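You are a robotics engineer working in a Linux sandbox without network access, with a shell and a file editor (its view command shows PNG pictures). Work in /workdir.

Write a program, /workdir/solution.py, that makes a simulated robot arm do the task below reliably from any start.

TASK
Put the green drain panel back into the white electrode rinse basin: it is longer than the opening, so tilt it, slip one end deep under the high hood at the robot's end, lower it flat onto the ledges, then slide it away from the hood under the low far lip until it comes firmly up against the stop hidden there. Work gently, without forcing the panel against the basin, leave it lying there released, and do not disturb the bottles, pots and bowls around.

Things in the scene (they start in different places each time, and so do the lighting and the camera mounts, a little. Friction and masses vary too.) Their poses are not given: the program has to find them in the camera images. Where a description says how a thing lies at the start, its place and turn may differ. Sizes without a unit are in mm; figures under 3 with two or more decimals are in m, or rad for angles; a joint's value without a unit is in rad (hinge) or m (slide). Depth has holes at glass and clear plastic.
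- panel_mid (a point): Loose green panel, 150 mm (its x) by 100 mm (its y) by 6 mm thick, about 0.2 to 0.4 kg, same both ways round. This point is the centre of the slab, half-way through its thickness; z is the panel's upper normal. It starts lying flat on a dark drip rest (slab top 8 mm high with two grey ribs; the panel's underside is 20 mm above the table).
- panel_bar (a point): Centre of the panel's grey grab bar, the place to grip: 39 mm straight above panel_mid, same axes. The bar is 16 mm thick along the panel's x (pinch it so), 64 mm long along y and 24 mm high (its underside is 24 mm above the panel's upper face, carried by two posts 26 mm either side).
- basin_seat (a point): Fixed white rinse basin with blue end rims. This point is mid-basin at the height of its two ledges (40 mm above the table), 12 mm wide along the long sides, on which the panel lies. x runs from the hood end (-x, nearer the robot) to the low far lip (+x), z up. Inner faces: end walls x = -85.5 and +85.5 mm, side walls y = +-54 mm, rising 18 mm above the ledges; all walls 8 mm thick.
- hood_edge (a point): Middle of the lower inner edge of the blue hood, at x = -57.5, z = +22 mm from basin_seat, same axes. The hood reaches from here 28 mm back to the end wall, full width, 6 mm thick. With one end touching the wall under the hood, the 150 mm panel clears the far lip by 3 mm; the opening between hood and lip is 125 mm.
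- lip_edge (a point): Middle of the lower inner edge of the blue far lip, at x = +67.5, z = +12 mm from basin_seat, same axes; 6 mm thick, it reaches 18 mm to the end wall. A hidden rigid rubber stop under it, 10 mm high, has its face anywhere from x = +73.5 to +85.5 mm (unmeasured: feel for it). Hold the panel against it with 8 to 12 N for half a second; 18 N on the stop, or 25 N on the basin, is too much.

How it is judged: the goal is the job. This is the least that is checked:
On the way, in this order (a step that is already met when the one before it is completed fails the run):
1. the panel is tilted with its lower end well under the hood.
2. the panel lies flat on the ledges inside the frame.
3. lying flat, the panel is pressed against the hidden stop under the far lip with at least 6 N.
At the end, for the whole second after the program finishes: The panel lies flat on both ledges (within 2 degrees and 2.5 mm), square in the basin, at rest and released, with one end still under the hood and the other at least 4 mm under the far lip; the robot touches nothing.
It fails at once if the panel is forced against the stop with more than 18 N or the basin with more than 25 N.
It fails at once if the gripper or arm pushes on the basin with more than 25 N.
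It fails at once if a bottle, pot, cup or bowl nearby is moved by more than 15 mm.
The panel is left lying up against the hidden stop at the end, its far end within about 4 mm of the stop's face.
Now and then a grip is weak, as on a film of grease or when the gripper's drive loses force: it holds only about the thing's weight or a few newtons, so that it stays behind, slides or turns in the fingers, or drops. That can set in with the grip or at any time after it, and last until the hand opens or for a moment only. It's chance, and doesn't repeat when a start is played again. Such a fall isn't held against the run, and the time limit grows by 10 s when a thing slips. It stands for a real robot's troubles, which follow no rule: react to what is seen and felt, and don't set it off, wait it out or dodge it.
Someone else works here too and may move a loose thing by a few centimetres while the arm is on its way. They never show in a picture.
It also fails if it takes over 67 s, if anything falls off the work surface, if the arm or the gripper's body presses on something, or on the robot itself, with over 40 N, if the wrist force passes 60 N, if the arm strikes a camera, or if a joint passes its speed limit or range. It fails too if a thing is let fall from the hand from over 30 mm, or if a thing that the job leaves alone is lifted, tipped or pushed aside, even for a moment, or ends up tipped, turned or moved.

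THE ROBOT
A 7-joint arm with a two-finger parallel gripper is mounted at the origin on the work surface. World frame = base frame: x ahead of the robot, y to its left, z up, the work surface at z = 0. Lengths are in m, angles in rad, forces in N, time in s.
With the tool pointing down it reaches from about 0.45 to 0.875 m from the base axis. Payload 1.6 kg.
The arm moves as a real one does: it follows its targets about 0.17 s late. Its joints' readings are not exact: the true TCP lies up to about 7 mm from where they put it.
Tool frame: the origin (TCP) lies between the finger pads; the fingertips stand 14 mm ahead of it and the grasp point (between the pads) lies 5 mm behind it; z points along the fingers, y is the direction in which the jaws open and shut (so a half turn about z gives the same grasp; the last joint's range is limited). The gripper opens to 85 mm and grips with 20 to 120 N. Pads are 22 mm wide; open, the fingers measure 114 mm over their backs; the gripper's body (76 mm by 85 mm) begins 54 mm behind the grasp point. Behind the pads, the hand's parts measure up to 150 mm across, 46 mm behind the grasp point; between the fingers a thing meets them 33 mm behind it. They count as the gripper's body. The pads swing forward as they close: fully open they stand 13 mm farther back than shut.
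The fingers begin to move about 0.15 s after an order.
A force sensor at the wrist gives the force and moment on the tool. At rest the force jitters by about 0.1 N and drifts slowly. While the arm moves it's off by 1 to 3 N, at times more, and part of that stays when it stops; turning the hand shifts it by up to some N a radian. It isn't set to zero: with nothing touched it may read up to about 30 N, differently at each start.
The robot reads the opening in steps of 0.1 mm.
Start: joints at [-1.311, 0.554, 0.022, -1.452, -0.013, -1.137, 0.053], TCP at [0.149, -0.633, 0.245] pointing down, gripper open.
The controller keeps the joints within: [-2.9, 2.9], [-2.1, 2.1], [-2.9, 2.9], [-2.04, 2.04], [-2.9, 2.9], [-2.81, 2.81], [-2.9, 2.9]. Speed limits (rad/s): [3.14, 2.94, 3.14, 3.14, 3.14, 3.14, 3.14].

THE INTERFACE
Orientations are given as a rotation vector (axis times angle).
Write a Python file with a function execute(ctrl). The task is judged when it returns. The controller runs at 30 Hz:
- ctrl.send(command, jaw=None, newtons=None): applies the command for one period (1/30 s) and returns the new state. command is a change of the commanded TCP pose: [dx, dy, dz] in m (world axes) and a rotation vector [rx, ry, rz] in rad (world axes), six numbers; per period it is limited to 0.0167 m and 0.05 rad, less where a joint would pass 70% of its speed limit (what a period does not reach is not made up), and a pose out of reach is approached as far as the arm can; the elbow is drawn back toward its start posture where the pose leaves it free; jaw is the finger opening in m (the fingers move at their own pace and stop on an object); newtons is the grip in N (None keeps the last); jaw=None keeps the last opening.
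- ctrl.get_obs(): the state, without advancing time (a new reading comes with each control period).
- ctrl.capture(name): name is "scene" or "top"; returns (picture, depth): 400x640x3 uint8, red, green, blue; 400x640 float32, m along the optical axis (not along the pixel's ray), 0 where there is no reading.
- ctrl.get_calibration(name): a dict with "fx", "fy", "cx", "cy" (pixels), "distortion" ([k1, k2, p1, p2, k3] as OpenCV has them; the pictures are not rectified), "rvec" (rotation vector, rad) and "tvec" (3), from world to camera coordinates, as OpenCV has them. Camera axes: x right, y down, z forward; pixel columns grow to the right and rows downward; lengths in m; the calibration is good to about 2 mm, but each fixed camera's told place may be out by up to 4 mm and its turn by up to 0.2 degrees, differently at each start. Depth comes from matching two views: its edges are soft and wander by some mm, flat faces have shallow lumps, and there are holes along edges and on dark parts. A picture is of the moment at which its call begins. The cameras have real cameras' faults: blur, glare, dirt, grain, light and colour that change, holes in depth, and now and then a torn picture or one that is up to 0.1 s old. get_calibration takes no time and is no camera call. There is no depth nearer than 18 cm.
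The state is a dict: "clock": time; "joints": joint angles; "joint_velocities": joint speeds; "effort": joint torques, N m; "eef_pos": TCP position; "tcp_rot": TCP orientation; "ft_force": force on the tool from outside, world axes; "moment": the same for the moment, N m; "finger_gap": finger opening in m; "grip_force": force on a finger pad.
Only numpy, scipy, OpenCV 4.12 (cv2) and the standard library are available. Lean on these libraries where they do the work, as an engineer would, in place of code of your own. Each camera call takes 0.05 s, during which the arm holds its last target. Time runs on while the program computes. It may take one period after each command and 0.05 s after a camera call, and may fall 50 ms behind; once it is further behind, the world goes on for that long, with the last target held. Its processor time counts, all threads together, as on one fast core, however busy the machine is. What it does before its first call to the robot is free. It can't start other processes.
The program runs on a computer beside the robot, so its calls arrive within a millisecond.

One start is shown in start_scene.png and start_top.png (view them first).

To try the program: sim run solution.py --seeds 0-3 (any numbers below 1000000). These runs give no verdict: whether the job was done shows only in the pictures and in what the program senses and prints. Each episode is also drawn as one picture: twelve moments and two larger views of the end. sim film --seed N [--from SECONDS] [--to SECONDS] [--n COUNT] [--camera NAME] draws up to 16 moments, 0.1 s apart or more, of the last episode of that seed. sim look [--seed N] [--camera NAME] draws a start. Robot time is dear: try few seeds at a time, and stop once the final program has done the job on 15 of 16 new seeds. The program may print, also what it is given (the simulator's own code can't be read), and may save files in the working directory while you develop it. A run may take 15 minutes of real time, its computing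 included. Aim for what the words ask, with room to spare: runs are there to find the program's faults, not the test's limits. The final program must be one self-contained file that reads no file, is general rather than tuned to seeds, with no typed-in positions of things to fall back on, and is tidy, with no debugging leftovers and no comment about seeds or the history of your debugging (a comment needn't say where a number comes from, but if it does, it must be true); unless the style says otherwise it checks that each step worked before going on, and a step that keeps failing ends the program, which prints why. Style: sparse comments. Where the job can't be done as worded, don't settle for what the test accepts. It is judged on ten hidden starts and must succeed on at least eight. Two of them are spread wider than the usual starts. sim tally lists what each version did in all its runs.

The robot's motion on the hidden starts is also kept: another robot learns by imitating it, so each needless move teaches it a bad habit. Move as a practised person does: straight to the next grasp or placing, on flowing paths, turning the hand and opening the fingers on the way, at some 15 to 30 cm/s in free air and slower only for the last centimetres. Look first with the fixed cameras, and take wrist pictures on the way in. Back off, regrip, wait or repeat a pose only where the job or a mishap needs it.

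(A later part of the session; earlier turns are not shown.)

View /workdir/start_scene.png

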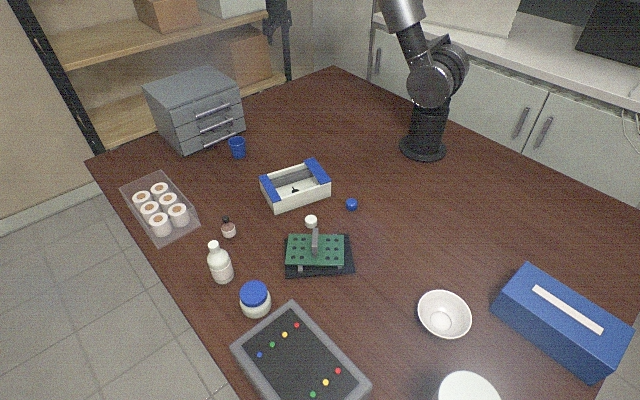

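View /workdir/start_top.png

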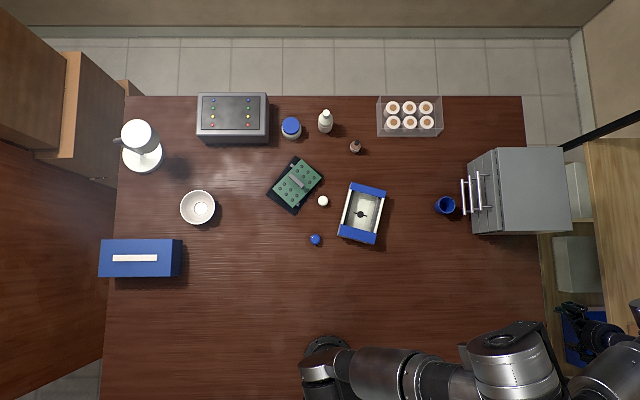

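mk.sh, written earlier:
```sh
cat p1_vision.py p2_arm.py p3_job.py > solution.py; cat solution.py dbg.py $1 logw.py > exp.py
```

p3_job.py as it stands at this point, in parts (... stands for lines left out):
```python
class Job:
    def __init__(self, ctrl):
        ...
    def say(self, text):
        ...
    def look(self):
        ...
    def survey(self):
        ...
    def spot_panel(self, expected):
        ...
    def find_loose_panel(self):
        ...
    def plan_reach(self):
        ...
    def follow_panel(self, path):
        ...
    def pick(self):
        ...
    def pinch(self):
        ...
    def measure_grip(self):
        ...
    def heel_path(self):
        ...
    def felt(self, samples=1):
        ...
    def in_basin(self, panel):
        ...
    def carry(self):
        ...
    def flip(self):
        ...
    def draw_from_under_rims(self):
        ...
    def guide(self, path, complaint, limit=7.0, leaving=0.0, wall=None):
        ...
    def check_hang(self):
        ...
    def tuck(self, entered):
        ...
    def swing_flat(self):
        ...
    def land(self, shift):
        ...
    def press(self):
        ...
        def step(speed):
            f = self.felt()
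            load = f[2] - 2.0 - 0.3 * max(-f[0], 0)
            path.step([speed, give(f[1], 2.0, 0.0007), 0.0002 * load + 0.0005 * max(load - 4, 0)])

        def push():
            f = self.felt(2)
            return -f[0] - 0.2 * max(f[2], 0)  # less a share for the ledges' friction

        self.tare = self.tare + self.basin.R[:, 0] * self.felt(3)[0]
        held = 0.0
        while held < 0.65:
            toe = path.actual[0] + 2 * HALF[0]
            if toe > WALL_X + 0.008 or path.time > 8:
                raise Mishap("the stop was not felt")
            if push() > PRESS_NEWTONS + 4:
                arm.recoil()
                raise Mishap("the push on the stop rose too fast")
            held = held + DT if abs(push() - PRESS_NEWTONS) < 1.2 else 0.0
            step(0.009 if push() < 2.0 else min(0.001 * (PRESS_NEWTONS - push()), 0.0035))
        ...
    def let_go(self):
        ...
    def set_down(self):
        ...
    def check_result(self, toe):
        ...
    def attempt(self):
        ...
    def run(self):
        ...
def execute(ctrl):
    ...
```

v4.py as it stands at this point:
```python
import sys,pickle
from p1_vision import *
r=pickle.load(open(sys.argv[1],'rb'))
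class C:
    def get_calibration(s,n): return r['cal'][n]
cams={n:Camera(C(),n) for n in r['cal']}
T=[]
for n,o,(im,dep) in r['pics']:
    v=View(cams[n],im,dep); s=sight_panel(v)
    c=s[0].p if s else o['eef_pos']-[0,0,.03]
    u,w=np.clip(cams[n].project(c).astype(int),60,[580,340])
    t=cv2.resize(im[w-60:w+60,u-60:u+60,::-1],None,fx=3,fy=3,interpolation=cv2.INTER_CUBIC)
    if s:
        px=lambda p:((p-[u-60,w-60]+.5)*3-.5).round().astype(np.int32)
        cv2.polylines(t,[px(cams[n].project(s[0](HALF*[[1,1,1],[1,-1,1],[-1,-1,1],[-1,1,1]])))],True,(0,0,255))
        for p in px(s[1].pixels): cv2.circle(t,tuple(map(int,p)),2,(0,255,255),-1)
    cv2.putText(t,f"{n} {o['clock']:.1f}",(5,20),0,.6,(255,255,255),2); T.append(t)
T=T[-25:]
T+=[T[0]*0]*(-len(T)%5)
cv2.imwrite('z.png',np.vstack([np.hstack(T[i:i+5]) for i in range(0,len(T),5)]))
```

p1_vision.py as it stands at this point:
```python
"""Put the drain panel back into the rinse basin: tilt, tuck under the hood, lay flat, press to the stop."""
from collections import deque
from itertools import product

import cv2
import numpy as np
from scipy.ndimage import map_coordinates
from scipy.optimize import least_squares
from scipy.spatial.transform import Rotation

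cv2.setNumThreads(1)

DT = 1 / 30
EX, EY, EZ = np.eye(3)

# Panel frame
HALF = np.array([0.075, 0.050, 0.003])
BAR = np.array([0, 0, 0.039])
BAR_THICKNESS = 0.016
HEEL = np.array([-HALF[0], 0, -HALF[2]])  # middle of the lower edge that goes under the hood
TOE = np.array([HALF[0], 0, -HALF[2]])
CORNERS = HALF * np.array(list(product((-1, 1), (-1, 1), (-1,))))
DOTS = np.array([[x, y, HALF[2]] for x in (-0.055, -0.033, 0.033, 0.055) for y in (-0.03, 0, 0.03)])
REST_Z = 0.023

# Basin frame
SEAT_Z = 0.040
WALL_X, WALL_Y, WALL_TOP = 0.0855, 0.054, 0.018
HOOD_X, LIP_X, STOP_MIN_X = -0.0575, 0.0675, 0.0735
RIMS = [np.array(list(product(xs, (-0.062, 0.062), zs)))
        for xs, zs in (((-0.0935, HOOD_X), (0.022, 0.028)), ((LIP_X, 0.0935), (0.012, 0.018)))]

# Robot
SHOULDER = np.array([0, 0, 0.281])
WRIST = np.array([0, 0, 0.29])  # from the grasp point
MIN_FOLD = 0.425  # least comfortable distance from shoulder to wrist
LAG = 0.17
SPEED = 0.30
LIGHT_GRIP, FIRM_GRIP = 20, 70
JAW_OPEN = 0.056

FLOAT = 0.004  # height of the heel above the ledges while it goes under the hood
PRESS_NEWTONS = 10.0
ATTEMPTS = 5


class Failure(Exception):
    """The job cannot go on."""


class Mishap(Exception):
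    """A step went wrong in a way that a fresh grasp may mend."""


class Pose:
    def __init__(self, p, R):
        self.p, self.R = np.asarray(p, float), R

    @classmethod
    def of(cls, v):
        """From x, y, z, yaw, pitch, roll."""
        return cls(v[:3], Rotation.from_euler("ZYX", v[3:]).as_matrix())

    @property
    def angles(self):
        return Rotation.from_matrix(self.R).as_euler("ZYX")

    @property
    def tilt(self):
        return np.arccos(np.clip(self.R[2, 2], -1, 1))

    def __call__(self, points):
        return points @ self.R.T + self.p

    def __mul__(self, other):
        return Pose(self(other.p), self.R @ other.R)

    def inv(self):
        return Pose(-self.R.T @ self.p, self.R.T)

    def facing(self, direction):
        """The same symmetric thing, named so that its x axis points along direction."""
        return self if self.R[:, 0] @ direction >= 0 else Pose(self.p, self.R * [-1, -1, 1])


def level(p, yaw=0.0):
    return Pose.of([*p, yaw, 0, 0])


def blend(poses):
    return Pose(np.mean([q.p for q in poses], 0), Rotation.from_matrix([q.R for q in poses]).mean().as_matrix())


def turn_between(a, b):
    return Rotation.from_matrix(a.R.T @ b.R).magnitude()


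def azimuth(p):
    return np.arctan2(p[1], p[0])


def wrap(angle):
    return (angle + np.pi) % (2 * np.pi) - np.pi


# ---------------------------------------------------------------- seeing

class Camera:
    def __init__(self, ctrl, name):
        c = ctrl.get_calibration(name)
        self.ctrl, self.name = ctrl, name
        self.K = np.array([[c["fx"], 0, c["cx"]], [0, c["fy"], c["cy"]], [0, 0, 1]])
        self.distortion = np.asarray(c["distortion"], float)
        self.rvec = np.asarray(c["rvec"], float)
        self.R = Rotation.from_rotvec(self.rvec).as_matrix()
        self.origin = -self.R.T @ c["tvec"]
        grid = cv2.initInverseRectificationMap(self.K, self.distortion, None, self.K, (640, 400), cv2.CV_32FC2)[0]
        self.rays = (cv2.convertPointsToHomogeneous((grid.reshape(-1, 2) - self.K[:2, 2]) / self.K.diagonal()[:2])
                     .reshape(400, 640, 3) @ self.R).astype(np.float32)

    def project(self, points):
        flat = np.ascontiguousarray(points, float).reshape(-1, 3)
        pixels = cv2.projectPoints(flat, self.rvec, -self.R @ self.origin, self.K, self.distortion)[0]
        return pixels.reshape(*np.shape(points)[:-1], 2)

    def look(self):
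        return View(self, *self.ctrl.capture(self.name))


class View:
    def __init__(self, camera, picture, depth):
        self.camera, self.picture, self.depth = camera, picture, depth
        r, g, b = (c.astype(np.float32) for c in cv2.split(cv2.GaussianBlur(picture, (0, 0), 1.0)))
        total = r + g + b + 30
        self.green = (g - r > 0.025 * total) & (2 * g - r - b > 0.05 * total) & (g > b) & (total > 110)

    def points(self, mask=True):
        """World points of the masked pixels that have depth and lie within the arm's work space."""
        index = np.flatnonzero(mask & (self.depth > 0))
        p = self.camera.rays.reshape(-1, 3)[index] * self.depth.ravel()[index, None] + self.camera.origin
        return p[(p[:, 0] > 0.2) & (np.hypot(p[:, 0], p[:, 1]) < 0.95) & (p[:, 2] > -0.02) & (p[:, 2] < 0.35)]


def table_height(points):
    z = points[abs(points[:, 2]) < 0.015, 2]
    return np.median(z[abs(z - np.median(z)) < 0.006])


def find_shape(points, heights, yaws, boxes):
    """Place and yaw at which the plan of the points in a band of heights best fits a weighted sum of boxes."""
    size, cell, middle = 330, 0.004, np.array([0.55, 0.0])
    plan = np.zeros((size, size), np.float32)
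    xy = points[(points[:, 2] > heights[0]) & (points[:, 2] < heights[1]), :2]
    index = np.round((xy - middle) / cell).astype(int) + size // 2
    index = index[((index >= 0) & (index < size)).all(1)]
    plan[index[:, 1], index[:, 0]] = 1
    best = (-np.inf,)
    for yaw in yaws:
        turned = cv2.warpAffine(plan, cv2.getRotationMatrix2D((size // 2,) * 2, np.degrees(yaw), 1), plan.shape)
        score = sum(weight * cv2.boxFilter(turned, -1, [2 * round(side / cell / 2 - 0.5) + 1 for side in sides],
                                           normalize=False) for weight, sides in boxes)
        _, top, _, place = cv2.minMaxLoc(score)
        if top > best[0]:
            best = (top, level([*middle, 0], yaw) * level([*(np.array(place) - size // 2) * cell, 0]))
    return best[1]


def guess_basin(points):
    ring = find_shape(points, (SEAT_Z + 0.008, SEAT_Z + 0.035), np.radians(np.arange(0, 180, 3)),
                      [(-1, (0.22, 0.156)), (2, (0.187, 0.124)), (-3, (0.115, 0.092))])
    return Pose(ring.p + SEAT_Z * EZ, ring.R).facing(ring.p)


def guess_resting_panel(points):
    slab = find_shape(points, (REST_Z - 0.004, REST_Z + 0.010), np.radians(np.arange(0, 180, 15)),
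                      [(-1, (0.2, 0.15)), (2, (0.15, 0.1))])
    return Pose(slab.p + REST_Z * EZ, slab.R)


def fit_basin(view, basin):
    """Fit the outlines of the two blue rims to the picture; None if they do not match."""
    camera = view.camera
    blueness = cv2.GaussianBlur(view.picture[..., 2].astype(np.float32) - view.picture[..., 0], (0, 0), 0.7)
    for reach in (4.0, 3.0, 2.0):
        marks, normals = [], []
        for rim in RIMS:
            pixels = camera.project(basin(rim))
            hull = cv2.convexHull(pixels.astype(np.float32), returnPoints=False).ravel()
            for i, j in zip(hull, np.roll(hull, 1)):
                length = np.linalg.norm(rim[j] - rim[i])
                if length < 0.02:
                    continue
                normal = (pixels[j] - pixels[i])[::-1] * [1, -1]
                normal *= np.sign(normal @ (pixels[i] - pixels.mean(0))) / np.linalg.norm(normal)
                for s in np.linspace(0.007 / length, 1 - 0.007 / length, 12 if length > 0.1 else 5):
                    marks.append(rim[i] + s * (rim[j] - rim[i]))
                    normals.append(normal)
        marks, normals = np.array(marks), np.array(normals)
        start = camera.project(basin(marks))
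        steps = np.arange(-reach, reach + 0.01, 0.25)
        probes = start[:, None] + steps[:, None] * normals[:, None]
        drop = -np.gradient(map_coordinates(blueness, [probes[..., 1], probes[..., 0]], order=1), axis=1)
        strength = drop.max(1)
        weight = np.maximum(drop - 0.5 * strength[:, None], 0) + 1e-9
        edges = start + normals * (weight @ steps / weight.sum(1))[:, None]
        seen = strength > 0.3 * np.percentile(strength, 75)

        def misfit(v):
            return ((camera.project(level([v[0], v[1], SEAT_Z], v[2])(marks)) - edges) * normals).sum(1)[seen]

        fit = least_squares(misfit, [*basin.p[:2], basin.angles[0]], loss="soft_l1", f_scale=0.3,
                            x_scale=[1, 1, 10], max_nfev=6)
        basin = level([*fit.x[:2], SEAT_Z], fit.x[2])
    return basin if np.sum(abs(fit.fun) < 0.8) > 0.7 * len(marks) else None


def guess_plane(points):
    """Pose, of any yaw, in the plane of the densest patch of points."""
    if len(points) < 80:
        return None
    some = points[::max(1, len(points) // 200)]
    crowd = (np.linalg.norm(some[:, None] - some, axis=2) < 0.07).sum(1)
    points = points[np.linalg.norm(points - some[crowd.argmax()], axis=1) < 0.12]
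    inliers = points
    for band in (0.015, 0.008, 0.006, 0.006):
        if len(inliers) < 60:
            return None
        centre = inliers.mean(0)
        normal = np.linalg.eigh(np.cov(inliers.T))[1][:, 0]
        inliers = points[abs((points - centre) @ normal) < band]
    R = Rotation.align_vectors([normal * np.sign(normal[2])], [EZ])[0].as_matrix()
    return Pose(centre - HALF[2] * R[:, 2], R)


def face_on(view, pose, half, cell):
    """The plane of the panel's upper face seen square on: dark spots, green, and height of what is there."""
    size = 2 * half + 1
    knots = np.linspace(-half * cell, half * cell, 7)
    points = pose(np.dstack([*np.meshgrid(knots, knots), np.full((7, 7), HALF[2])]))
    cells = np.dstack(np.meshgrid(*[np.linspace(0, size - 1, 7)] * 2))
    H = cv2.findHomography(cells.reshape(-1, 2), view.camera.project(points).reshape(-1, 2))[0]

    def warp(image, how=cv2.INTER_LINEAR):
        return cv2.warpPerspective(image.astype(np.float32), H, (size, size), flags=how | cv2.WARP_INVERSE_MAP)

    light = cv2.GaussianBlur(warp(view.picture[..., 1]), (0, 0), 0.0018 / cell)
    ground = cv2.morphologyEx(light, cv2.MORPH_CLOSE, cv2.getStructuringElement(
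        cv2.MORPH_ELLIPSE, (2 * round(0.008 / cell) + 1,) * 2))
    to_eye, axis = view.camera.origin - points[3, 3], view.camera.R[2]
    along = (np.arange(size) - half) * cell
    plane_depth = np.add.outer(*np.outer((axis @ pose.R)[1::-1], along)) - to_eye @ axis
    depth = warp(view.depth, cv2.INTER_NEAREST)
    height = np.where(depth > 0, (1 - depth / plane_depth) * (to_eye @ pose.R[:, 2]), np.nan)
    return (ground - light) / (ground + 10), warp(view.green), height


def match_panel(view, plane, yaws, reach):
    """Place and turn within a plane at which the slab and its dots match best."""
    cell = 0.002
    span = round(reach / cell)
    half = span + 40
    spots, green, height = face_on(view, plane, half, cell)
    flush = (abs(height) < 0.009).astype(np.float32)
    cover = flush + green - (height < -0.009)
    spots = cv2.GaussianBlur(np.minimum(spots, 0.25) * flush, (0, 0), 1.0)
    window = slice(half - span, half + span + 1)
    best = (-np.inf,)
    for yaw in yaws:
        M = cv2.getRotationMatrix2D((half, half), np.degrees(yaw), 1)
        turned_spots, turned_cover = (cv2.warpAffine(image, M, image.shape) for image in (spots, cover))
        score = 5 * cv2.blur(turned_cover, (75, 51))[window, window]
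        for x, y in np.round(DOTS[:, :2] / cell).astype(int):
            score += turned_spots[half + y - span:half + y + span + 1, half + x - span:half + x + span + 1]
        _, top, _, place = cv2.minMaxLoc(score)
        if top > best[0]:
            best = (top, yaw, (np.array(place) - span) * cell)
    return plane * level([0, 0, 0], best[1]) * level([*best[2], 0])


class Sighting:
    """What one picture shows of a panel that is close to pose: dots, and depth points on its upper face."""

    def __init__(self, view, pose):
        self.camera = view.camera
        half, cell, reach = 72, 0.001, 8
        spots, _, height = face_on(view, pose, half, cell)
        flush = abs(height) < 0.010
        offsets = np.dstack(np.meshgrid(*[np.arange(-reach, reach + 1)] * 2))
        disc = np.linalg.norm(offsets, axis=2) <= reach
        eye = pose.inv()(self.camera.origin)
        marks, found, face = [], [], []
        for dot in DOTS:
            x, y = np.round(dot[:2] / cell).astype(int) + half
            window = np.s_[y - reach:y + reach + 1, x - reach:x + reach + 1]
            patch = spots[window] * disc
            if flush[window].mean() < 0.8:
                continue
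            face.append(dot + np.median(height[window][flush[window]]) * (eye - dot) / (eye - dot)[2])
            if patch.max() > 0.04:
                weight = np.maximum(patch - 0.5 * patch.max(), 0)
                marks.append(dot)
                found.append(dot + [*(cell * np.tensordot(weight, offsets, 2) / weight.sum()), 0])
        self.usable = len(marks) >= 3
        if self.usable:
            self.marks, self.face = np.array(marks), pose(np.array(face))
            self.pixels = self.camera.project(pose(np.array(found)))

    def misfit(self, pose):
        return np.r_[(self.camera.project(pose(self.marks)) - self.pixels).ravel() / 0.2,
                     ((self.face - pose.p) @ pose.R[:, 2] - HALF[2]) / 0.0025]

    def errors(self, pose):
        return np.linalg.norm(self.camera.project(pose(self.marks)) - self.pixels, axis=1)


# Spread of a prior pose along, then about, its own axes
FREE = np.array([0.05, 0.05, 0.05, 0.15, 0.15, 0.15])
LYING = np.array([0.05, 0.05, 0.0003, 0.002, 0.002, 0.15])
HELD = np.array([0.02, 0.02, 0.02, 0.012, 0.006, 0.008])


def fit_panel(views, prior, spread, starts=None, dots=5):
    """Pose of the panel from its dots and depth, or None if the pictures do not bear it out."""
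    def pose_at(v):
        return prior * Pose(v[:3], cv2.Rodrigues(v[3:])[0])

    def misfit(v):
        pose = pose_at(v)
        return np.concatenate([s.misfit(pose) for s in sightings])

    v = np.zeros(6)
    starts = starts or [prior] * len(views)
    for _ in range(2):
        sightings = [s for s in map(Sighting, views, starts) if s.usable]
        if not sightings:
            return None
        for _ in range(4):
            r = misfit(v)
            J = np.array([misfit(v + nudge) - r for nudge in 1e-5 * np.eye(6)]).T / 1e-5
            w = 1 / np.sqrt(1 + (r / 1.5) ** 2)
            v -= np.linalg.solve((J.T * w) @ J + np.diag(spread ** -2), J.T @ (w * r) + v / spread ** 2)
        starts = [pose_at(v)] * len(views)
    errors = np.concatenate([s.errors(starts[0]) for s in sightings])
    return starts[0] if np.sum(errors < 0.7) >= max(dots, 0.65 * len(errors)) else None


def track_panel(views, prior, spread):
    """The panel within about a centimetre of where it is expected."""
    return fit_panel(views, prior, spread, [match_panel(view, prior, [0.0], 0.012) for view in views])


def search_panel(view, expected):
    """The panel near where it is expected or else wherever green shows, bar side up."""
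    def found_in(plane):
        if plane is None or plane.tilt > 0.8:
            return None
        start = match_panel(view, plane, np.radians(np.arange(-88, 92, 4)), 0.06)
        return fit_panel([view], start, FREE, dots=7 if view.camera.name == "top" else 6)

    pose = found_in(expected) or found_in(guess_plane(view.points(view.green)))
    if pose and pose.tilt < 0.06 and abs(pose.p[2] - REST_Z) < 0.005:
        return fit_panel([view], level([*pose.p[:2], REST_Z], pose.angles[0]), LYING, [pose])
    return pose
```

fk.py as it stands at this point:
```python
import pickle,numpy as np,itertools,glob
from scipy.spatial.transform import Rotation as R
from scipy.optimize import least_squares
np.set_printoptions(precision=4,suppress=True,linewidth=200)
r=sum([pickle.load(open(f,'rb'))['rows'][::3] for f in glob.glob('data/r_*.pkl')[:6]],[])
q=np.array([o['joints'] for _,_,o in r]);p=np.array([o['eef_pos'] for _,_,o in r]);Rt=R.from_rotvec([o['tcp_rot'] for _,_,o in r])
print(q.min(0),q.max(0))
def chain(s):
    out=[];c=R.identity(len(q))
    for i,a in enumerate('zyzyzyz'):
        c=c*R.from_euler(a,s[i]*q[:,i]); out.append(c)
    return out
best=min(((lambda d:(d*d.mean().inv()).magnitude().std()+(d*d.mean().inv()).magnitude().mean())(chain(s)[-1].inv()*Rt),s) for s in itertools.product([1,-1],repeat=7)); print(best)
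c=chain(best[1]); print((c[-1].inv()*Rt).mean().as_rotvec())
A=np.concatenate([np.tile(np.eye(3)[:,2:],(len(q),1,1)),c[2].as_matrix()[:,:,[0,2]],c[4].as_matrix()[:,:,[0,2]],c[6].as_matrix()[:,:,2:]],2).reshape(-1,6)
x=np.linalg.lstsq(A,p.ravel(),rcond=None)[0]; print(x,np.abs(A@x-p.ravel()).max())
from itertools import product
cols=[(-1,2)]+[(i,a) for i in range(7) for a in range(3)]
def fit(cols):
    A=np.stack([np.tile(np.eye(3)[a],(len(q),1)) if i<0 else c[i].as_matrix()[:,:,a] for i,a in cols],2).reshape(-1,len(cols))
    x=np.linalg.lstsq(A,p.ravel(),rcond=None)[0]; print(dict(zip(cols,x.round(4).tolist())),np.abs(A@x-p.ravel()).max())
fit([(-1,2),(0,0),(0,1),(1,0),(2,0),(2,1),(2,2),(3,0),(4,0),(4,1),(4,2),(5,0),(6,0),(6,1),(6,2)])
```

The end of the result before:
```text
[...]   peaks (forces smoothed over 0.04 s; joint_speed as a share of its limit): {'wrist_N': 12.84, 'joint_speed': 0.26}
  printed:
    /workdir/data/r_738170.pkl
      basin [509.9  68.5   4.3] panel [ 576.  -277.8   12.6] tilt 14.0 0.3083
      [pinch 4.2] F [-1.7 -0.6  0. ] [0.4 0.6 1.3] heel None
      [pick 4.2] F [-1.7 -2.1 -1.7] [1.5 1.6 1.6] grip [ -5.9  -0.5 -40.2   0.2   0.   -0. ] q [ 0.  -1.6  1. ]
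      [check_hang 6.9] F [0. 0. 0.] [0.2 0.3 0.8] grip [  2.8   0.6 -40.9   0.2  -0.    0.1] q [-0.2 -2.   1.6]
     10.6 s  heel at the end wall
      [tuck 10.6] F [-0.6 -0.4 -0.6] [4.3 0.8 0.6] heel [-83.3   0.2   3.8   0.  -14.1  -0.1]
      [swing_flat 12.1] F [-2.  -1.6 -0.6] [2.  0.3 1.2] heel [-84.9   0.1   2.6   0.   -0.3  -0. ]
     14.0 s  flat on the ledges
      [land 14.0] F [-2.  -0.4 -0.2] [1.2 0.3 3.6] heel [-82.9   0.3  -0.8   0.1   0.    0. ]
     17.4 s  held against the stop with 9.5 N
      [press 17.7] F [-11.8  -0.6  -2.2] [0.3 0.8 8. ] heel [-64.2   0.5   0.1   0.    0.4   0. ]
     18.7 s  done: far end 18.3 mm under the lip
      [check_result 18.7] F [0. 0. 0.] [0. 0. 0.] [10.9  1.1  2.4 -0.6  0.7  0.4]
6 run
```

```bash
cd /workdir; python3 - <<'E'
import pickle,numpy as np
from scipy.spatial.transform import Rotation as R
np.set_printoptions(precision=2,suppress=True,linewidth=200)
r=pickle.load(open('data/r_521803.pkl','rb'))['rows'];B=R.from_euler('z',6.8,degrees=True).as_matrix()
p=r[0][2]['eef_pos'].copy();F0=None
for c,j,o in r:
    p+=c[:3]
    if 14.5<o['clock']<17.3:
        if F0 is None: F0=o['ft_force'];q0=o['joints'];p0=p.copy();e0=o['eef_pos']
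        if round(o['clock']*30)%2: print(f"{o['clock']:.2f}",((p-p0)@B*1e3)[[0,2]],((o['eef_pos']-e0)@B*1e3)[[0,2]],(o['ft_force']-F0)@B,(o['joints']-q0)*1e3)
E
```

```text
14.57 [ 0.   -0.08] [-0.   -0.09] [-0.06  0.13 -0.12] [-0.32 -0.    0.48 -0.15 -0.35  0.27  0.32]
14.63 [ 0.   -0.25] [ 0.01 -0.21] [-0.05  0.14  0.42] [-0.94 -0.09  1.39 -0.43 -1.04  0.8   0.9 ]
14.70 [ 0.   -0.42] [ 0.07 -0.24] [0.01 0.16 0.51] [-1.56 -0.36  2.27 -0.69 -1.79  1.32  1.51]
14.77 [ 0.   -0.58] [ 0.12 -0.28] [-0.11  0.16  1.06] [-2.18 -0.59  3.13 -0.94 -2.44  1.82  2.07]
14.83 [0.3  0.05] [ 0.17 -0.33] [-0.28  0.17  1.68] [-2.77 -0.78  3.98 -1.15 -3.14  2.24  2.69]
14.90 [0.9  0.05] [ 0.21 -0.27] [0.02 0.16 0.38] [-3.3  -1.09  4.7  -1.23 -3.97  2.27  3.33]
14.97 [1.5  0.03] [ 0.31 -0.25] [0.   0.41 0.42] [-4.03 -1.3   5.51 -1.22 -4.78  2.29  3.93]
15.03 [2.1  0.02] [ 0.42 -0.33] [0.   0.65 1.81] [-4.98 -1.3   6.4  -1.2  -5.83  2.28  4.49]
15.10 [2.7  0.02] [ 0.89 -0.27] [0.02 0.41 0.09] [-6.17 -1.3   7.28 -0.57 -6.87  2.21  5.12]
15.17 [ 3.3 -0. ] [ 1.55 -0.06] [-0.12  0.25 -0.54] [-7.47 -1.29  8.28  0.79 -7.81  1.39  5.68]
15.23 [ 3.9  -0.03] [2.35 0.2 ] [ 0.22  0.13 -0.29] [-8.82 -1.28  9.39  2.36 -8.91  0.62  6.26]
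15.30 [ 4.5  -0.06] [3.12 0.44] [ 0.09  0.3  -0.48] [-10.17  -1.28  10.47   3.85 -10.02  -0.09   6.88]
15.37 [ 5.1  -0.08] [3.83 0.52] [ 0.07  0.32 -0.13] [-11.56  -1.02  11.58   5.24 -11.19  -0.71   7.51]
15.43 [ 5.7  -0.11] [4.41 0.39] [-0.01  0.17 -0.39] [-12.92  -0.4   12.75   6.51 -12.38  -1.31   8.18]
15.50 [ 6.3  -0.13] [4.97 0.19] [-0.02  0.14 -0.1 ] [-14.35   0.33  13.96   7.74 -13.6   -1.86   8.87]
15.57 [ 6.9  -0.16] [5.52 0.02] [ 0.22  0.09 -0.17] [-15.8    0.97  15.22   8.93 -14.85  -2.39   9.61]
15.63 [ 7.5  -0.18] [ 6.12 -0.1 ] [ 0.03  0.21 -0.04] [-17.26   1.52  16.49  10.12 -16.15  -2.88  10.35]
15.70 [ 8.1 -0.2] [ 6.72 -0.17] [ 0.17  0.34 -0.21] [-18.75   1.93  17.8   11.29 -17.46  -3.34  11.14]
15.77 [ 8.7  -0.23] [ 7.31 -0.21] [-0.09 -0.03 -0.26] [-20.25   2.27  19.13  12.43 -18.82  -3.82  11.96]
15.83 [ 9.3  -0.26] [ 7.94 -0.23] [-0.29  0.22 -0.  ] [-21.77   2.58  20.49  13.59 -20.22  -4.28  12.81]
15.90 [ 9.9  -0.28] [ 8.55 -0.23] [-0.36  0.34  0.26] [-23.3    2.84  21.88  14.72 -21.63  -4.71  13.68]
15.97 [10.5  -0.29] [ 9.15 -0.25] [-0.29  0.23  0.76] [-24.88   3.12  23.32  15.83 -23.09  -5.17  14.58]
16.03 [11.1 -0.3] [ 9.45 -0.28] [-2.14  0.82  2.88] [-26.4    3.33  24.85  16.84 -24.35  -6.39  15.54]
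16.10 [11.7  -0.29] [ 9.48 -0.32] [-4.36  0.95  5.22] [-27.8    3.43  26.49  17.62 -25.74  -8.    16.54]
16.17 [11.93 -0.25] [ 9.51 -0.34] [-6.64  1.18  7.43] [-29.2    3.47  28.08  18.3  -27.14  -9.5   17.54]
16.23 [12.17 -0.19] [ 9.54 -0.37] [-8.28  1.4   9.15] [-30.53   3.46  29.68  18.86 -28.56 -10.77  18.58]
16.30 [12.4  -0.07] [ 9.55 -0.42] [-9.38  1.47 10.71] [-31.72   3.45  31.19  19.26 -30.   -11.75  19.71]
16.37 [12.6   0.11] [ 9.53 -0.48] [-10.43   1.65  13.04] [-32.83   3.44  32.67  19.58 -31.45 -12.63  20.88]
16.43 [12.75  0.4 ] [ 9.52 -0.53] [-11.83   1.81  15.53] [-33.85   3.41  34.03  19.91 -32.92 -13.54  22.08]
16.50 [12.85  0.77] [ 9.53 -0.53] [-12.66   1.92  16.8 ] [-34.83   3.31  35.33  20.19 -34.43 -14.38  23.33]
16.57 [12.92  1.14] [ 9.57 -0.45] [-11.92   1.81  14.34] [-35.79   2.93  36.67  20.24 -35.97 -14.76  24.6 ]
16.63 [12.99  1.41] [ 9.64 -0.32] [-11.25   1.58  11.68] [-36.75   2.42  38.    20.21 -37.57 -14.98  25.91]
16.70 [13.08  1.56] [ 9.71 -0.17] [-10.61   1.45   9.52] [-37.7    1.89  39.31  20.18 -39.15 -15.24  27.2 ]
16.77 [13.17  1.63] [ 9.75 -0.07] [-10.24   1.39   7.87] [-38.68   1.42  40.62  20.14 -40.69 -15.52  28.46]
16.83 [13.27  1.67] [9.8  0.01] [-10.17   1.26   7.11] [-39.66   1.02  41.97  20.14 -42.17 -15.81  29.69]
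16.90 [13.36  1.7 ] [9.83 0.06] [-10.42   1.31   6.69] [-40.65   0.66  43.32  20.13 -43.6  -16.09  30.87]
16.97 [13.44  1.73] [9.84 0.1 ] [-10.75   1.26   6.64] [-41.66   0.31  44.69  20.09 -44.99 -16.38  32.06]
17.03 [13.49  1.75] [9.89 0.15] [-11.     1.01   6.59] [-42.64  -0.02  46.04  20.1  -46.35 -16.63  33.2 ]
17.10 [13.51  1.77] [9.91 0.18] [-11.47   0.85   6.36] [-43.63  -0.36  47.37  20.06 -47.72 -16.89  34.35]
17.17 [13.51  1.79] [9.93 0.23] [-11.73   0.77   6.28] [-44.55  -0.71  48.68  20.02 -49.04 -17.12  35.49]
17.23 [13.49  1.8 ] [9.94 0.24] [-11.35   0.84   6.06] [-45.49  -1.06  49.97  19.84 -50.35 -17.13  36.57]
```

```bash
cd /workdir; python3 - <<'E'
def sub(s,a,b):
    assert a in s,a
    return s.replace(a,b)
s=open('p3_job.py').read()
s=sub(s,'''            path.step([speed, give(f[1], 2.0, 0.0007), 0.0002 * load + 0.0005 * max(load - 4, 0)])
''','''            lift = np.clip(0.0004 * load + 0.0012 * max(load - 2.5, 0), -0.0008, 0.008)
            path.start[4] = np.clip(path.start[4] - 2 * DT * path.actual[4], -0.012, 0)  # the push bends the wrist
            path.step([speed, give(f[1], 2.0, 0.0007), lift])
''')
s=sub(s,"min(0.001 * (PRESS_NEWTONS - push()), 0.0035)","min(0.0008 * (PRESS_NEWTONS - push()), 0.003)")
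s=sub(s,"0.2 * max(f[2], 0)","0.15 * max(f[2], 0)")
open('p3_job.py','w').write(s)
E
cat > inj.py <<'E'

# test harness only: lets the panel go at a chosen moment of a chosen step, once
def _inject(name,delay,kind):
    fn=getattr(Job,name); st={}
    def w(self,*a,**k):
        if not st:
            L=self.arm.ctrl; st['t']=L.get_obs()['clock']+delay; raw=L.send
            def send(cmd,jaw=None,newtons=None):
                t=L.get_obs()['clock']-st['t']
                if kind=='drop' and 0<=t<.5 and jaw==0:
                    o=dict(raw(cmd,jaw=.022,newtons=newtons)); o['finger_gap']=.015 if t<.4 else .005; o['grip_force']=69; return o
                if kind=='weak' and t>=0 and not st.get('over'):
                    if jaw>.03: st['over']=1
                    else:
                        o=dict(raw(cmd,jaw=WEAKJAW,newtons=20)); o['grip_force']=69; return o
                return raw(cmd,jaw=jaw,newtons=newtons)
            L.send=send
        return fn(self,*a,**k)
    setattr(Job,name,w)
def _moved():
    fn=Job.survey
    def w(self): fn(self); self.panel=self.panel*level([.025,-.025,0],.25)
    Job.survey=w
E
t(){ (cat inj.py; echo "$2") > i_$1.py; sh mk.sh i_$1.py; cp exp.py exp_$1.py; echo "== $2"; sim run exp_$1.py --seeds $1 | grep -v "drawn\|^1 run"; }
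t 47 "_moved(); _inject('carry',1.0,'drop')"; t 48 "_inject('check_hang',0.2,'drop')"; t 49 "_inject('tuck',2.2,'drop')"; t 50 "_inject('press',0.3,'drop')"
```

```text
== _moved(); _inject('carry',1.0,'drop')
seed 47: ran (25.42 s, 0.26 s of it while the program computed)
  peaks (forces smoothed over 0.04 s; joint_speed as a share of its limit): {'wrist_N': 14.47, 'joint_speed': 0.4}
  printed:
    /workdir/data/r_437347.pkl
      basin [519.9 179.  -13.6] panel [ 585.  -193.    17.7] tilt 14.0 0.3583
      2.1 s  the panel has moved
      [pinch 4.5] F [-1.7 -0.7  0. ] [0.1 0.1 1.5] heel None
      [pick 4.5] F [-1.5 -1.7 -1.4] [2.2 1.9 1.1] grip [ -7.4  -0.4 -40.5   0.3   0.2   0. ] q [ 0.  -1.7  1. ]
      6.3 s  the bar slipped in the fingers
      [set_down 6.5] F [ 0.   0.  -0.9] [0.5 1.6 0. ] heel [  -3.5 -100.6   53.6   10.1   -7.5   -0. ]
      [pinch 10.1] F [-1.3 -1.8  0. ] [0.5 0.  4.7] heel None
      [pick 10.1] F [-1.7 -1.5 -1.1] [0.4 1.5 4.2] grip [  3.8   0.8 -42.1   0.1  -0.1  -0.5] q [ 0.  -2.   1.2]
      [check_hang 12.3] F [-0.2 -0.3 -0.1] [0.4 0.  0.3] grip [ -0.9   2.  -41.    0.    0.1  -0.8] q [-0.4 -1.9  2.1]
     16.3 s  heel at the end wall
      [tuck 16.3] F [-0.6 -0.7 -1. ] [3.7 0.4 0.5] heel [-85.1   0.7   3.5   0.  -14.1   0. ]
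      [swing_flat 17.8] F [-2.7 -0.9 -0.4] [1.9 1.  1.2] heel [-86.6   0.3   2.    0.   -0.3  -0. ]
     19.6 s  flat on the ledges
      [land 19.6] F [-1.3 -0.4 -0.2] [1.4 0.6 2.5] heel [-84.9   0.5  -0.9   0.1   0.1   0. ]
     22.7 s  held against the stop with 10.1 N
      [press 23.0] F [-12.2  -0.8  -1.2] [ 0.8  0.8 11.3] heel [-75.3   0.3  -0.9   0.1  -0.1  -0.2]
     24.0 s  done: far end 8.2 mm under the lip
      [check_result 24.0] F [0. 0. 0.] [0. 0. 0.] [ 0.7  1.2  3.  -0.2  0.2  0.4]
== _inject('check_hang',0.2,'drop')
seed 48: ran (24.98 s, 0.22 s of it while the program computed)
  peaks (forces smoothed over 0.04 s; joint_speed as a share of its limit): {'wrist_N': 11.53, 'joint_speed': 0.48}
  printed:
    /workdir/data/r_576971.pkl
      basin [407.1 235.5  -4.1] panel [ 631.6 -112.2   44.7] tilt 10.0 0.3167
      [pinch 4.7] F [-1.2 -1.3  0. ] [0.1 0.  1.4] heel None
      [pick 4.7] F [-1.6 -1.7 -1.8] [1.5 1.6 1.6] grip [ -4.1  -0.5 -40.5  -0.3  -0.1  -0.4] q [ 0.1 -1.6  0.7]
      [check_hang 7.5] F [-0.3 -0.3 -0.1] [0.1 0.  0.1] grip [ -0.2   4.4 -41.9  -0.3   0.3   0.9] q [-0.6 -2.   2. ]
      [tuck 7.9] F [-0.4 -0.1  0. ] [0.2 0.2 2.8] heel [-41.5   3.5  27.9  -0.  -13.3   0.4]
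      7.9 s  the bar slipped in the fingers
      [set_down 8.1] F [-0.1 -0.  -0. ] [0.  0.  0.3] heel [-41.5   2.9  27.8  -0.  -13.3   0.3]
      [pinch 11.6] F [-3.3 -1.5 -0.1] [ 0.   0.2 11.2] heel None
      [pick 11.6] F [-3.1 -0.9 -1.2] [ 0.9  0.8 10.8] grip [  0.4  -1.4 -40.2  -0.2   0.1   0.4] q [-0.5 -2.   1.9]
     14.9 s  heel at the end wall
      [tuck 14.9] F [-1.  -0.5 -6.8] [5.5 1.9 7.3] heel [-85.6   0.    3.6   0.  -10.1  -0. ]
      [swing_flat 16.4] F [-3.2 -0.8 -0.9] [2.4 0.9 1.2] heel [-86.6  -0.    2.3   0.1  -0.2  -0.1]
     18.3 s  flat on the ledges
      [land 18.3] F [-0.9 -0.4 -0.5] [0.9 0.3 1. ] heel [-84.9   0.1  -1.    0.1  -0.   -0. ]
     22.2 s  held against the stop with 9.8 N
      [press 22.5] F [-11.3  -0.1  -0.5] [0.4 1.6 7.1] heel [-65.7   0.3  -1.3   0.1  -0.1  -0.1]
     23.6 s  done: far end 16.7 mm under the lip
      [check_result 23.6] F [0. 0. 0.] [0. 0. 0.] [9.3 0.4 1.7 0.4 0.8 0.2]
== _inject('tuck',2.2,'drop')
seed 49: ran (25.06 s, 0.26 s of it while the program computed)
  peaks (forces smoothed over 0.04 s; joint_speed as a share of its limit): {'wrist_N': 14.35, 'joint_speed': 0.27}
  printed:
    /workdir/data/r_653231.pkl
      basin [492.2 252.3   4.1] panel [ 513.3 -311.9   24.3] tilt 14.0 0.3583
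      [pinch 4.0] F [-1.8 -1.   0. ] [0.  0.3 1.3] heel None
      [pick 4.0] F [-1.7 -1.4 -1.4] [1.3 1.6 1.1] grip [ -3.9   1.4 -41.2   0.4   0.   -0. ] q [ 0.  -1.7  0.7]
      [check_hang 7.4] F [-1.   0.  -0.2] [0.  0.3 0.5] grip [ -1.3   2.3 -40.5   0.    0.1   0.3] q [-0.2 -1.9  2.1]
      [tuck 10.2] F [-1.1 -0.7 -0.4] [1.9 0.6 2.7] heel [-75.2   0.6   3.7   0.1 -14.   -0. ]
     10.2 s  the bar slipped in the fingers
      [set_down 10.4] F [-0.1 -0.3  0. ] [0.3 0.1 0.3] heel [-77.7   0.5   3.6   0.1 -14.   -0. ]
      [pinch 13.9] F [-4.  -0.4 -0.5] [ 0.1  0.4 11.6] heel None
      [pick 13.9] F [-3.8 -1.1 -0.9] [ 0.7  0.3 11.3] grip [ -1.4  -1.1 -40.9  -0.3  -0.    0.2] q [-0.2 -1.9  2. ]
     15.9 s  heel at the end wall
      [tuck 15.9] F [-0.4 -0.6 -7.7] [6.  1.4 4.6] heel [-85.3   0.5   3.8   0.1 -14.1   0. ]
      [swing_flat 17.4] F [-1.5 -0.4 -0.8] [2.  1.3 2.1] heel [-86.5   0.1   2.2   0.1  -0.3  -0. ]
     19.1 s  flat on the ledges
      [land 19.1] F [-2.4 -0.4 -0.9] [0.9 0.6 1.9] heel [-84.5   0.4  -0.3   0.1   0.   -0. ]
     22.3 s  held against the stop with 10.2 N
      [press 22.6] F [-11.1  -0.2  -1.6] [ 0.3  1.4 11.9] heel [-74.    0.4  -0.5   0.1  -0.1  -0.2]
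     23.7 s  done: far end 8.7 mm under the lip
      [check_result 23.7] F [0. 0. 0.] [0. 0. 0.] [ 1.2  0.7  2.7  0.   0.6 -0.1]
== _inject('press',0.3,'drop')
seed 50: ran (27.16 s, 0.26 s of it while the program computed)
  peaks (forces smoothed over 0.04 s; joint_speed as a share of its limit): {'wrist_N': 10.33, 'joint_speed': 0.3}
  printed:
    /workdir/data/r_739280.pkl
      basin [486.2 132.4  -4.5] panel [ 488.2 -283.1  150.2] tilt 14.0 0.3083
      [pinch 4.0] F [-1.9 -0.1 -0.2] [ 0.3  1.3 13.9] heel None
      [pick 4.0] F [-1.6 -1.  -1.3] [ 2.7  2.5 13.5] grip [  0.   0. -39.   0.   0.   0.] q [-0.1 -1.8  1.6]
      [check_hang 7.0] F [ 0.  -0.1 -0.3] [0.5 0.2 0.4] grip [ -2.1   1.7 -40.4   0.2  -0.1   0. ] q [-0.3 -2.   1.9]
     10.9 s  heel at the end wall
      [tuck 10.9] F [-0.4 -0.4 -0.6] [4.4 0.8 0.4] heel [-85.1   0.2   3.8   0.  -14.2  -0. ]
      [swing_flat 12.4] F [-2.8 -2.1 -0.4] [2.  0.4 0.8] heel [-86.6   0.1   2.4   0.   -0.3  -0. ]
     13.9 s  flat on the ledges
      [land 13.9] F [-1.5 -0.1 -0. ] [0.4 0.5 3.6] heel [-84.5   0.3   0.    0.    0.    0. ]
      [press 14.7] F [-0.4 -0.3 -1.3] [0.8 0.8 2.6] heel [-78.9   0.2   0.4   0.   -0.   -0. ]
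     14.7 s  the bar slipped in the fingers
      [set_down 14.9] F [-1.1 -0.2  0. ] [0.  0.  0.9] heel [-78.    0.2   0.4   0.    0.   -0. ]
      [pinch 18.9] F [-4.3 -0.5 -0.3] [0.1 0.5 8.8] heel None
      [pick 18.9] F [-4.4 -0.6 -0.6] [0.  0.6 9. ] grip [ -2.   -0.  -39.6   0.    0.    0. ] q [-0.4 -1.9  1.6]
     20.7 s  flat on the ledges
      [land 20.7] F [ 0.  -0.4 -6.8] [2.3 0.9 0. ] heel [-78.1   4.1   2.7  -0.3  -0.   -0. ]
     23.9 s  held against the stop with 9.7 N
      [press 24.1] F [-10.6  -0.2  -0.1] [0.  1.  7.4] heel [-68.5   4.    1.9  -0.3  -0.1  -0.1]
     25.2 s  done by feel; the cameras could not confirm it
      [check_result 25.2] F [0. 0. 0.] [0. 0. 0.] [-1.   3.3  4.7 -0.4  2.2  0.6]
```

```bash
cd /workdir; cat > v4.py <<'E'
import sys,pickle
from p1_vision import *
r=pickle.load(open(sys.argv[1],'rb'))
class C:
    def get_calibration(s,n): return r['cal'][n]
cams={n:Camera(C(),n) for n in r['cal']}
T=[]
for n,o,(im,dep) in r['pics']:
    c=o['eef_pos']*[1,1,0]+[0,0,.045]
    u,w=np.clip(cams[n].project(c).astype(int),50,[590,350])
    t=cv2.resize(im[w-50:w+50,u-50:u+50,::-1],None,fx=3.6,fy=3.6,interpolation=cv2.INTER_CUBIC)
    cv2.putText(t,f"{n} {o['clock']:.1f}",(5,20),0,.6,(255,255,255),2); T.append(t)
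T=T[2:][-25:]
T+=[T[0]*0]*(-len(T)%5)
cv2.imwrite('z.png',np.vstack([np.hstack(T[i:i+5]) for i in range(0,len(T),5)]))
E
python3 v4.py data/r_739280.pkl
```

View /workdir/z.png

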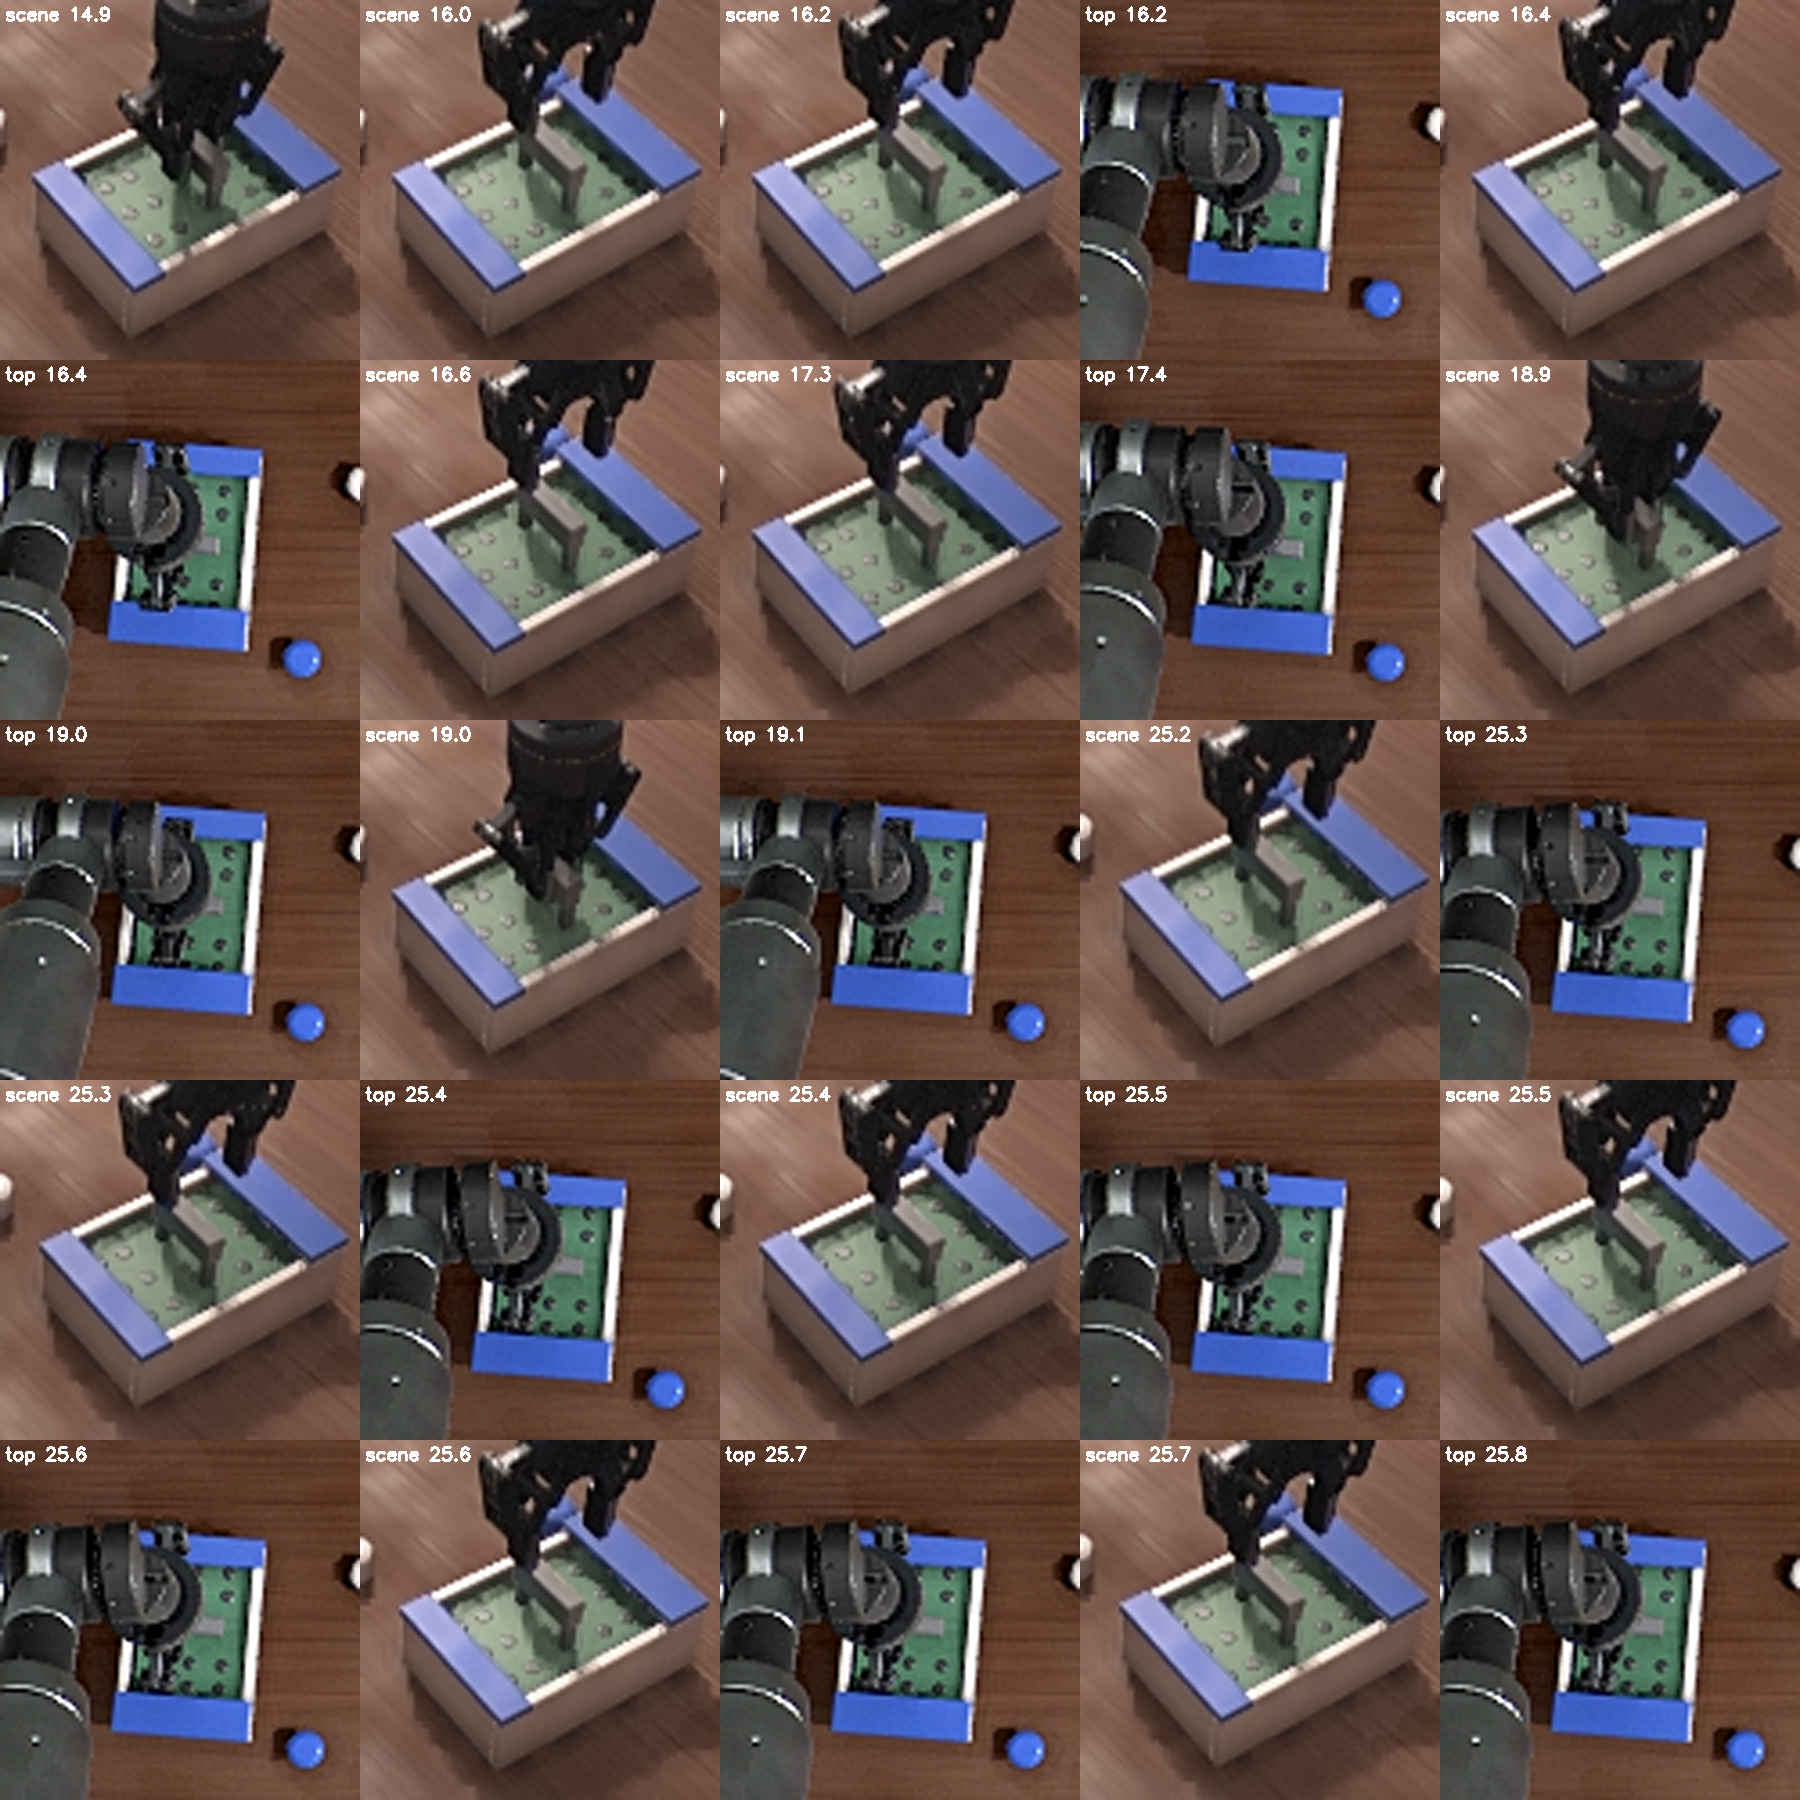

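```bash
cd /workdir; python3 - <<'E'
s=open('p1_vision.py').read()
s=s.replace('''    light = cv2.GaussianBlur(warp(view.picture[..., 1]), (0, 0), 0.0018 / cell)''','''    # The dots are darker than the slab, or under glare only greyer.
    light = cv2.GaussianBlur(warp(view.picture) @ MIX, (0, 0), 0.0018 / cell)''')
s=s.replace("(ground - light) / (ground + 10)","(ground - light) / (abs(ground) + 10)")
s=s.replace("REST_Z = 0.023\n","REST_Z = 0.023\nMIX = np.float32([0, 1, 0])\n")
open('p1_vision.py','w').write(s)
E
cat > bench.py <<'E'
import sys,pickle,glob
import p1_vision as V
from p1_vision import *
np.set_printoptions(precision=2,suppress=True,linewidth=200)
mount=Pose([0, 0, -0.005], np.array([[0, 1, 0], [1, 0, 0], [0, 0, -1.0]]))
cases=[]
for fn in sorted(glob.glob('data/r_*.pkl')):
    r=pickle.load(open(fn,'rb'))
    if len(r['pics'])<4: continue
    class C:
        def get_calibration(s,n): return r['cal'][n]
    cams={n:Camera(C(),n) for n in r['cal']}
    vs=[View(cams[n],*p) for n,o,p in r['pics']]
    for v in vs[:2]: v.camera.origin[2]-=table_height(v.points())
    pts=np.vstack([v.points() for v in vs[:2]]); g=guess_basin(pts); B=[fit_basin(v,g) for v in vs[:2]]
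    if not all(B): continue
    basin=blend(B)
    for v,b in zip(vs,B): v.camera.origin+=basin.p-b.p
    for i,(n,o,p) in enumerate(r['pics'][:-1]):
        h=(Pose(o["eef_pos"], Rotation.from_rotvec(o["tcp_rot"]).as_matrix())*mount).facing(EX)
        if n=='scene' and r['pics'][i+1][0]=='top' and i>1:
            if abs(o['finger_gap']-.015)<.002: cases.append(('hover' if h.tilt>.15 else 'held',fn,vs[i:i+2],h*level(-BAR),HELD))
            elif o['clock']>17 and i>len(vs)-14 and o['clock']>r['rows'][-1][2]['clock']-.01: cases.append(('end',fn,vs[i:i+2],basin*level([basin.inv()(h.p)[0]-.002,0,.003]),FREE))
print(len(cases))
for k in eval(sys.argv[1]):
    V.MIX=np.float32(k); out={}
    for kind,fn,vs,e,sp in cases:
        P=[track_panel(x,e,sp) for x in (vs,vs[:1],vs[1:])]; s=search_panel(vs[0],e)
        ref=P[0] or P[1]; err=np.nan
        if ref:
            q=Sighting(vs[0],ref); err=np.mean(np.minimum(q.errors(ref),1)) if q.usable else np.nan
        d=lambda a,b: abs((a.inv()*b).p[1])*1e3 if a and b else np.nan
        out.setdefault(kind,[]).append([p is not None for p in P+[s]]+[err,d(P[0],P[1]),d(P[0],P[2]),np.degrees(turn_between(s.facing(e.R[:,0]),e)) if s else np.nan])
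    for kind,a in out.items(): a=np.array(a,float); print(k,kind,len(a),np.nanmean(a,0),np.nanmax(a[:,5:],0))
E
OMP_NUM_THREADS=1 python3 bench.py "[(0,1,0),(-.3,1.5,-.2),(-.6,2,-.4),(-1.2,3,-.8),(-2,4.5,-1.5)]"
```

```text
70
(0, 1, 0) held 26 [0.85 0.85 0.04 0.85 0.14 0.26 0.29 0.39] [1.22 0.29 1.68]
(0, 1, 0) hover 22 [1.   1.   0.14 1.   0.14 0.5  0.7  0.65] [1.27 0.99 1.35]
(0, 1, 0) end 22 [0.73 0.59 0.32 0.55 0.25 0.52 0.69 0.78] [1.77 0.91 1.79]
(-0.3, 1.5, -0.2) held 26 [0.85 0.85 0.04 0.85 0.15 0.25 0.32 0.38] [1.27 0.32 1.41]
(-0.3, 1.5, -0.2) hover 22 [1.   1.   0.18 1.   0.14 0.49 0.79 0.62] [1.26 1.06 1.29]
(-0.3, 1.5, -0.2) end 22 [1.   0.86 0.36 0.68 0.28 1.   0.95 1.23] [2.63 1.24 3.34]
(-0.6, 2, -0.4) held 26 [0.85 0.85 0.04 0.85 0.15 0.25 0.3  0.38] [1.34 0.3  1.22]
(-0.6, 2, -0.4) hover 22 [1.   1.   0.18 1.   0.13 0.48 0.68 0.6 ] [1.19 0.99 1.25]
(-0.6, 2, -0.4) end 22 [1.   0.91 0.36 0.64 0.27 1.12 0.86 1.29] [2.9  1.1  3.47]
(-1.2, 3, -0.8) held 26 [0.92 0.85 0.04 0.88 0.2  0.23 0.3  0.53] [1.37 0.3  3.63]
(-1.2, 3, -0.8) hover 22 [1.   1.   0.18 1.   0.14 0.47 0.64 0.58] [1.19 0.98 1.19]
(-1.2, 3, -0.8) end 22 [0.95 0.86 0.36 0.59 0.25 1.13 1.08 0.86] [3.3  3.29 2.64]
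(-2, 4.5, -1.5) held 26 [1.   0.92 0.04 0.96 0.26 0.5  0.29 0.58] [3.77 0.29 4.32]
(-2, 4.5, -1.5) hover 22 [1.   1.   0.18 1.   0.15 0.46 0.62 0.57] [1.21 0.97 1.08]
(-2, 4.5, -1.5) end 22 [1.   0.95 0.41 0.73 0.24 1.06 0.63 1.27] [3.02 0.86 3.01]
```

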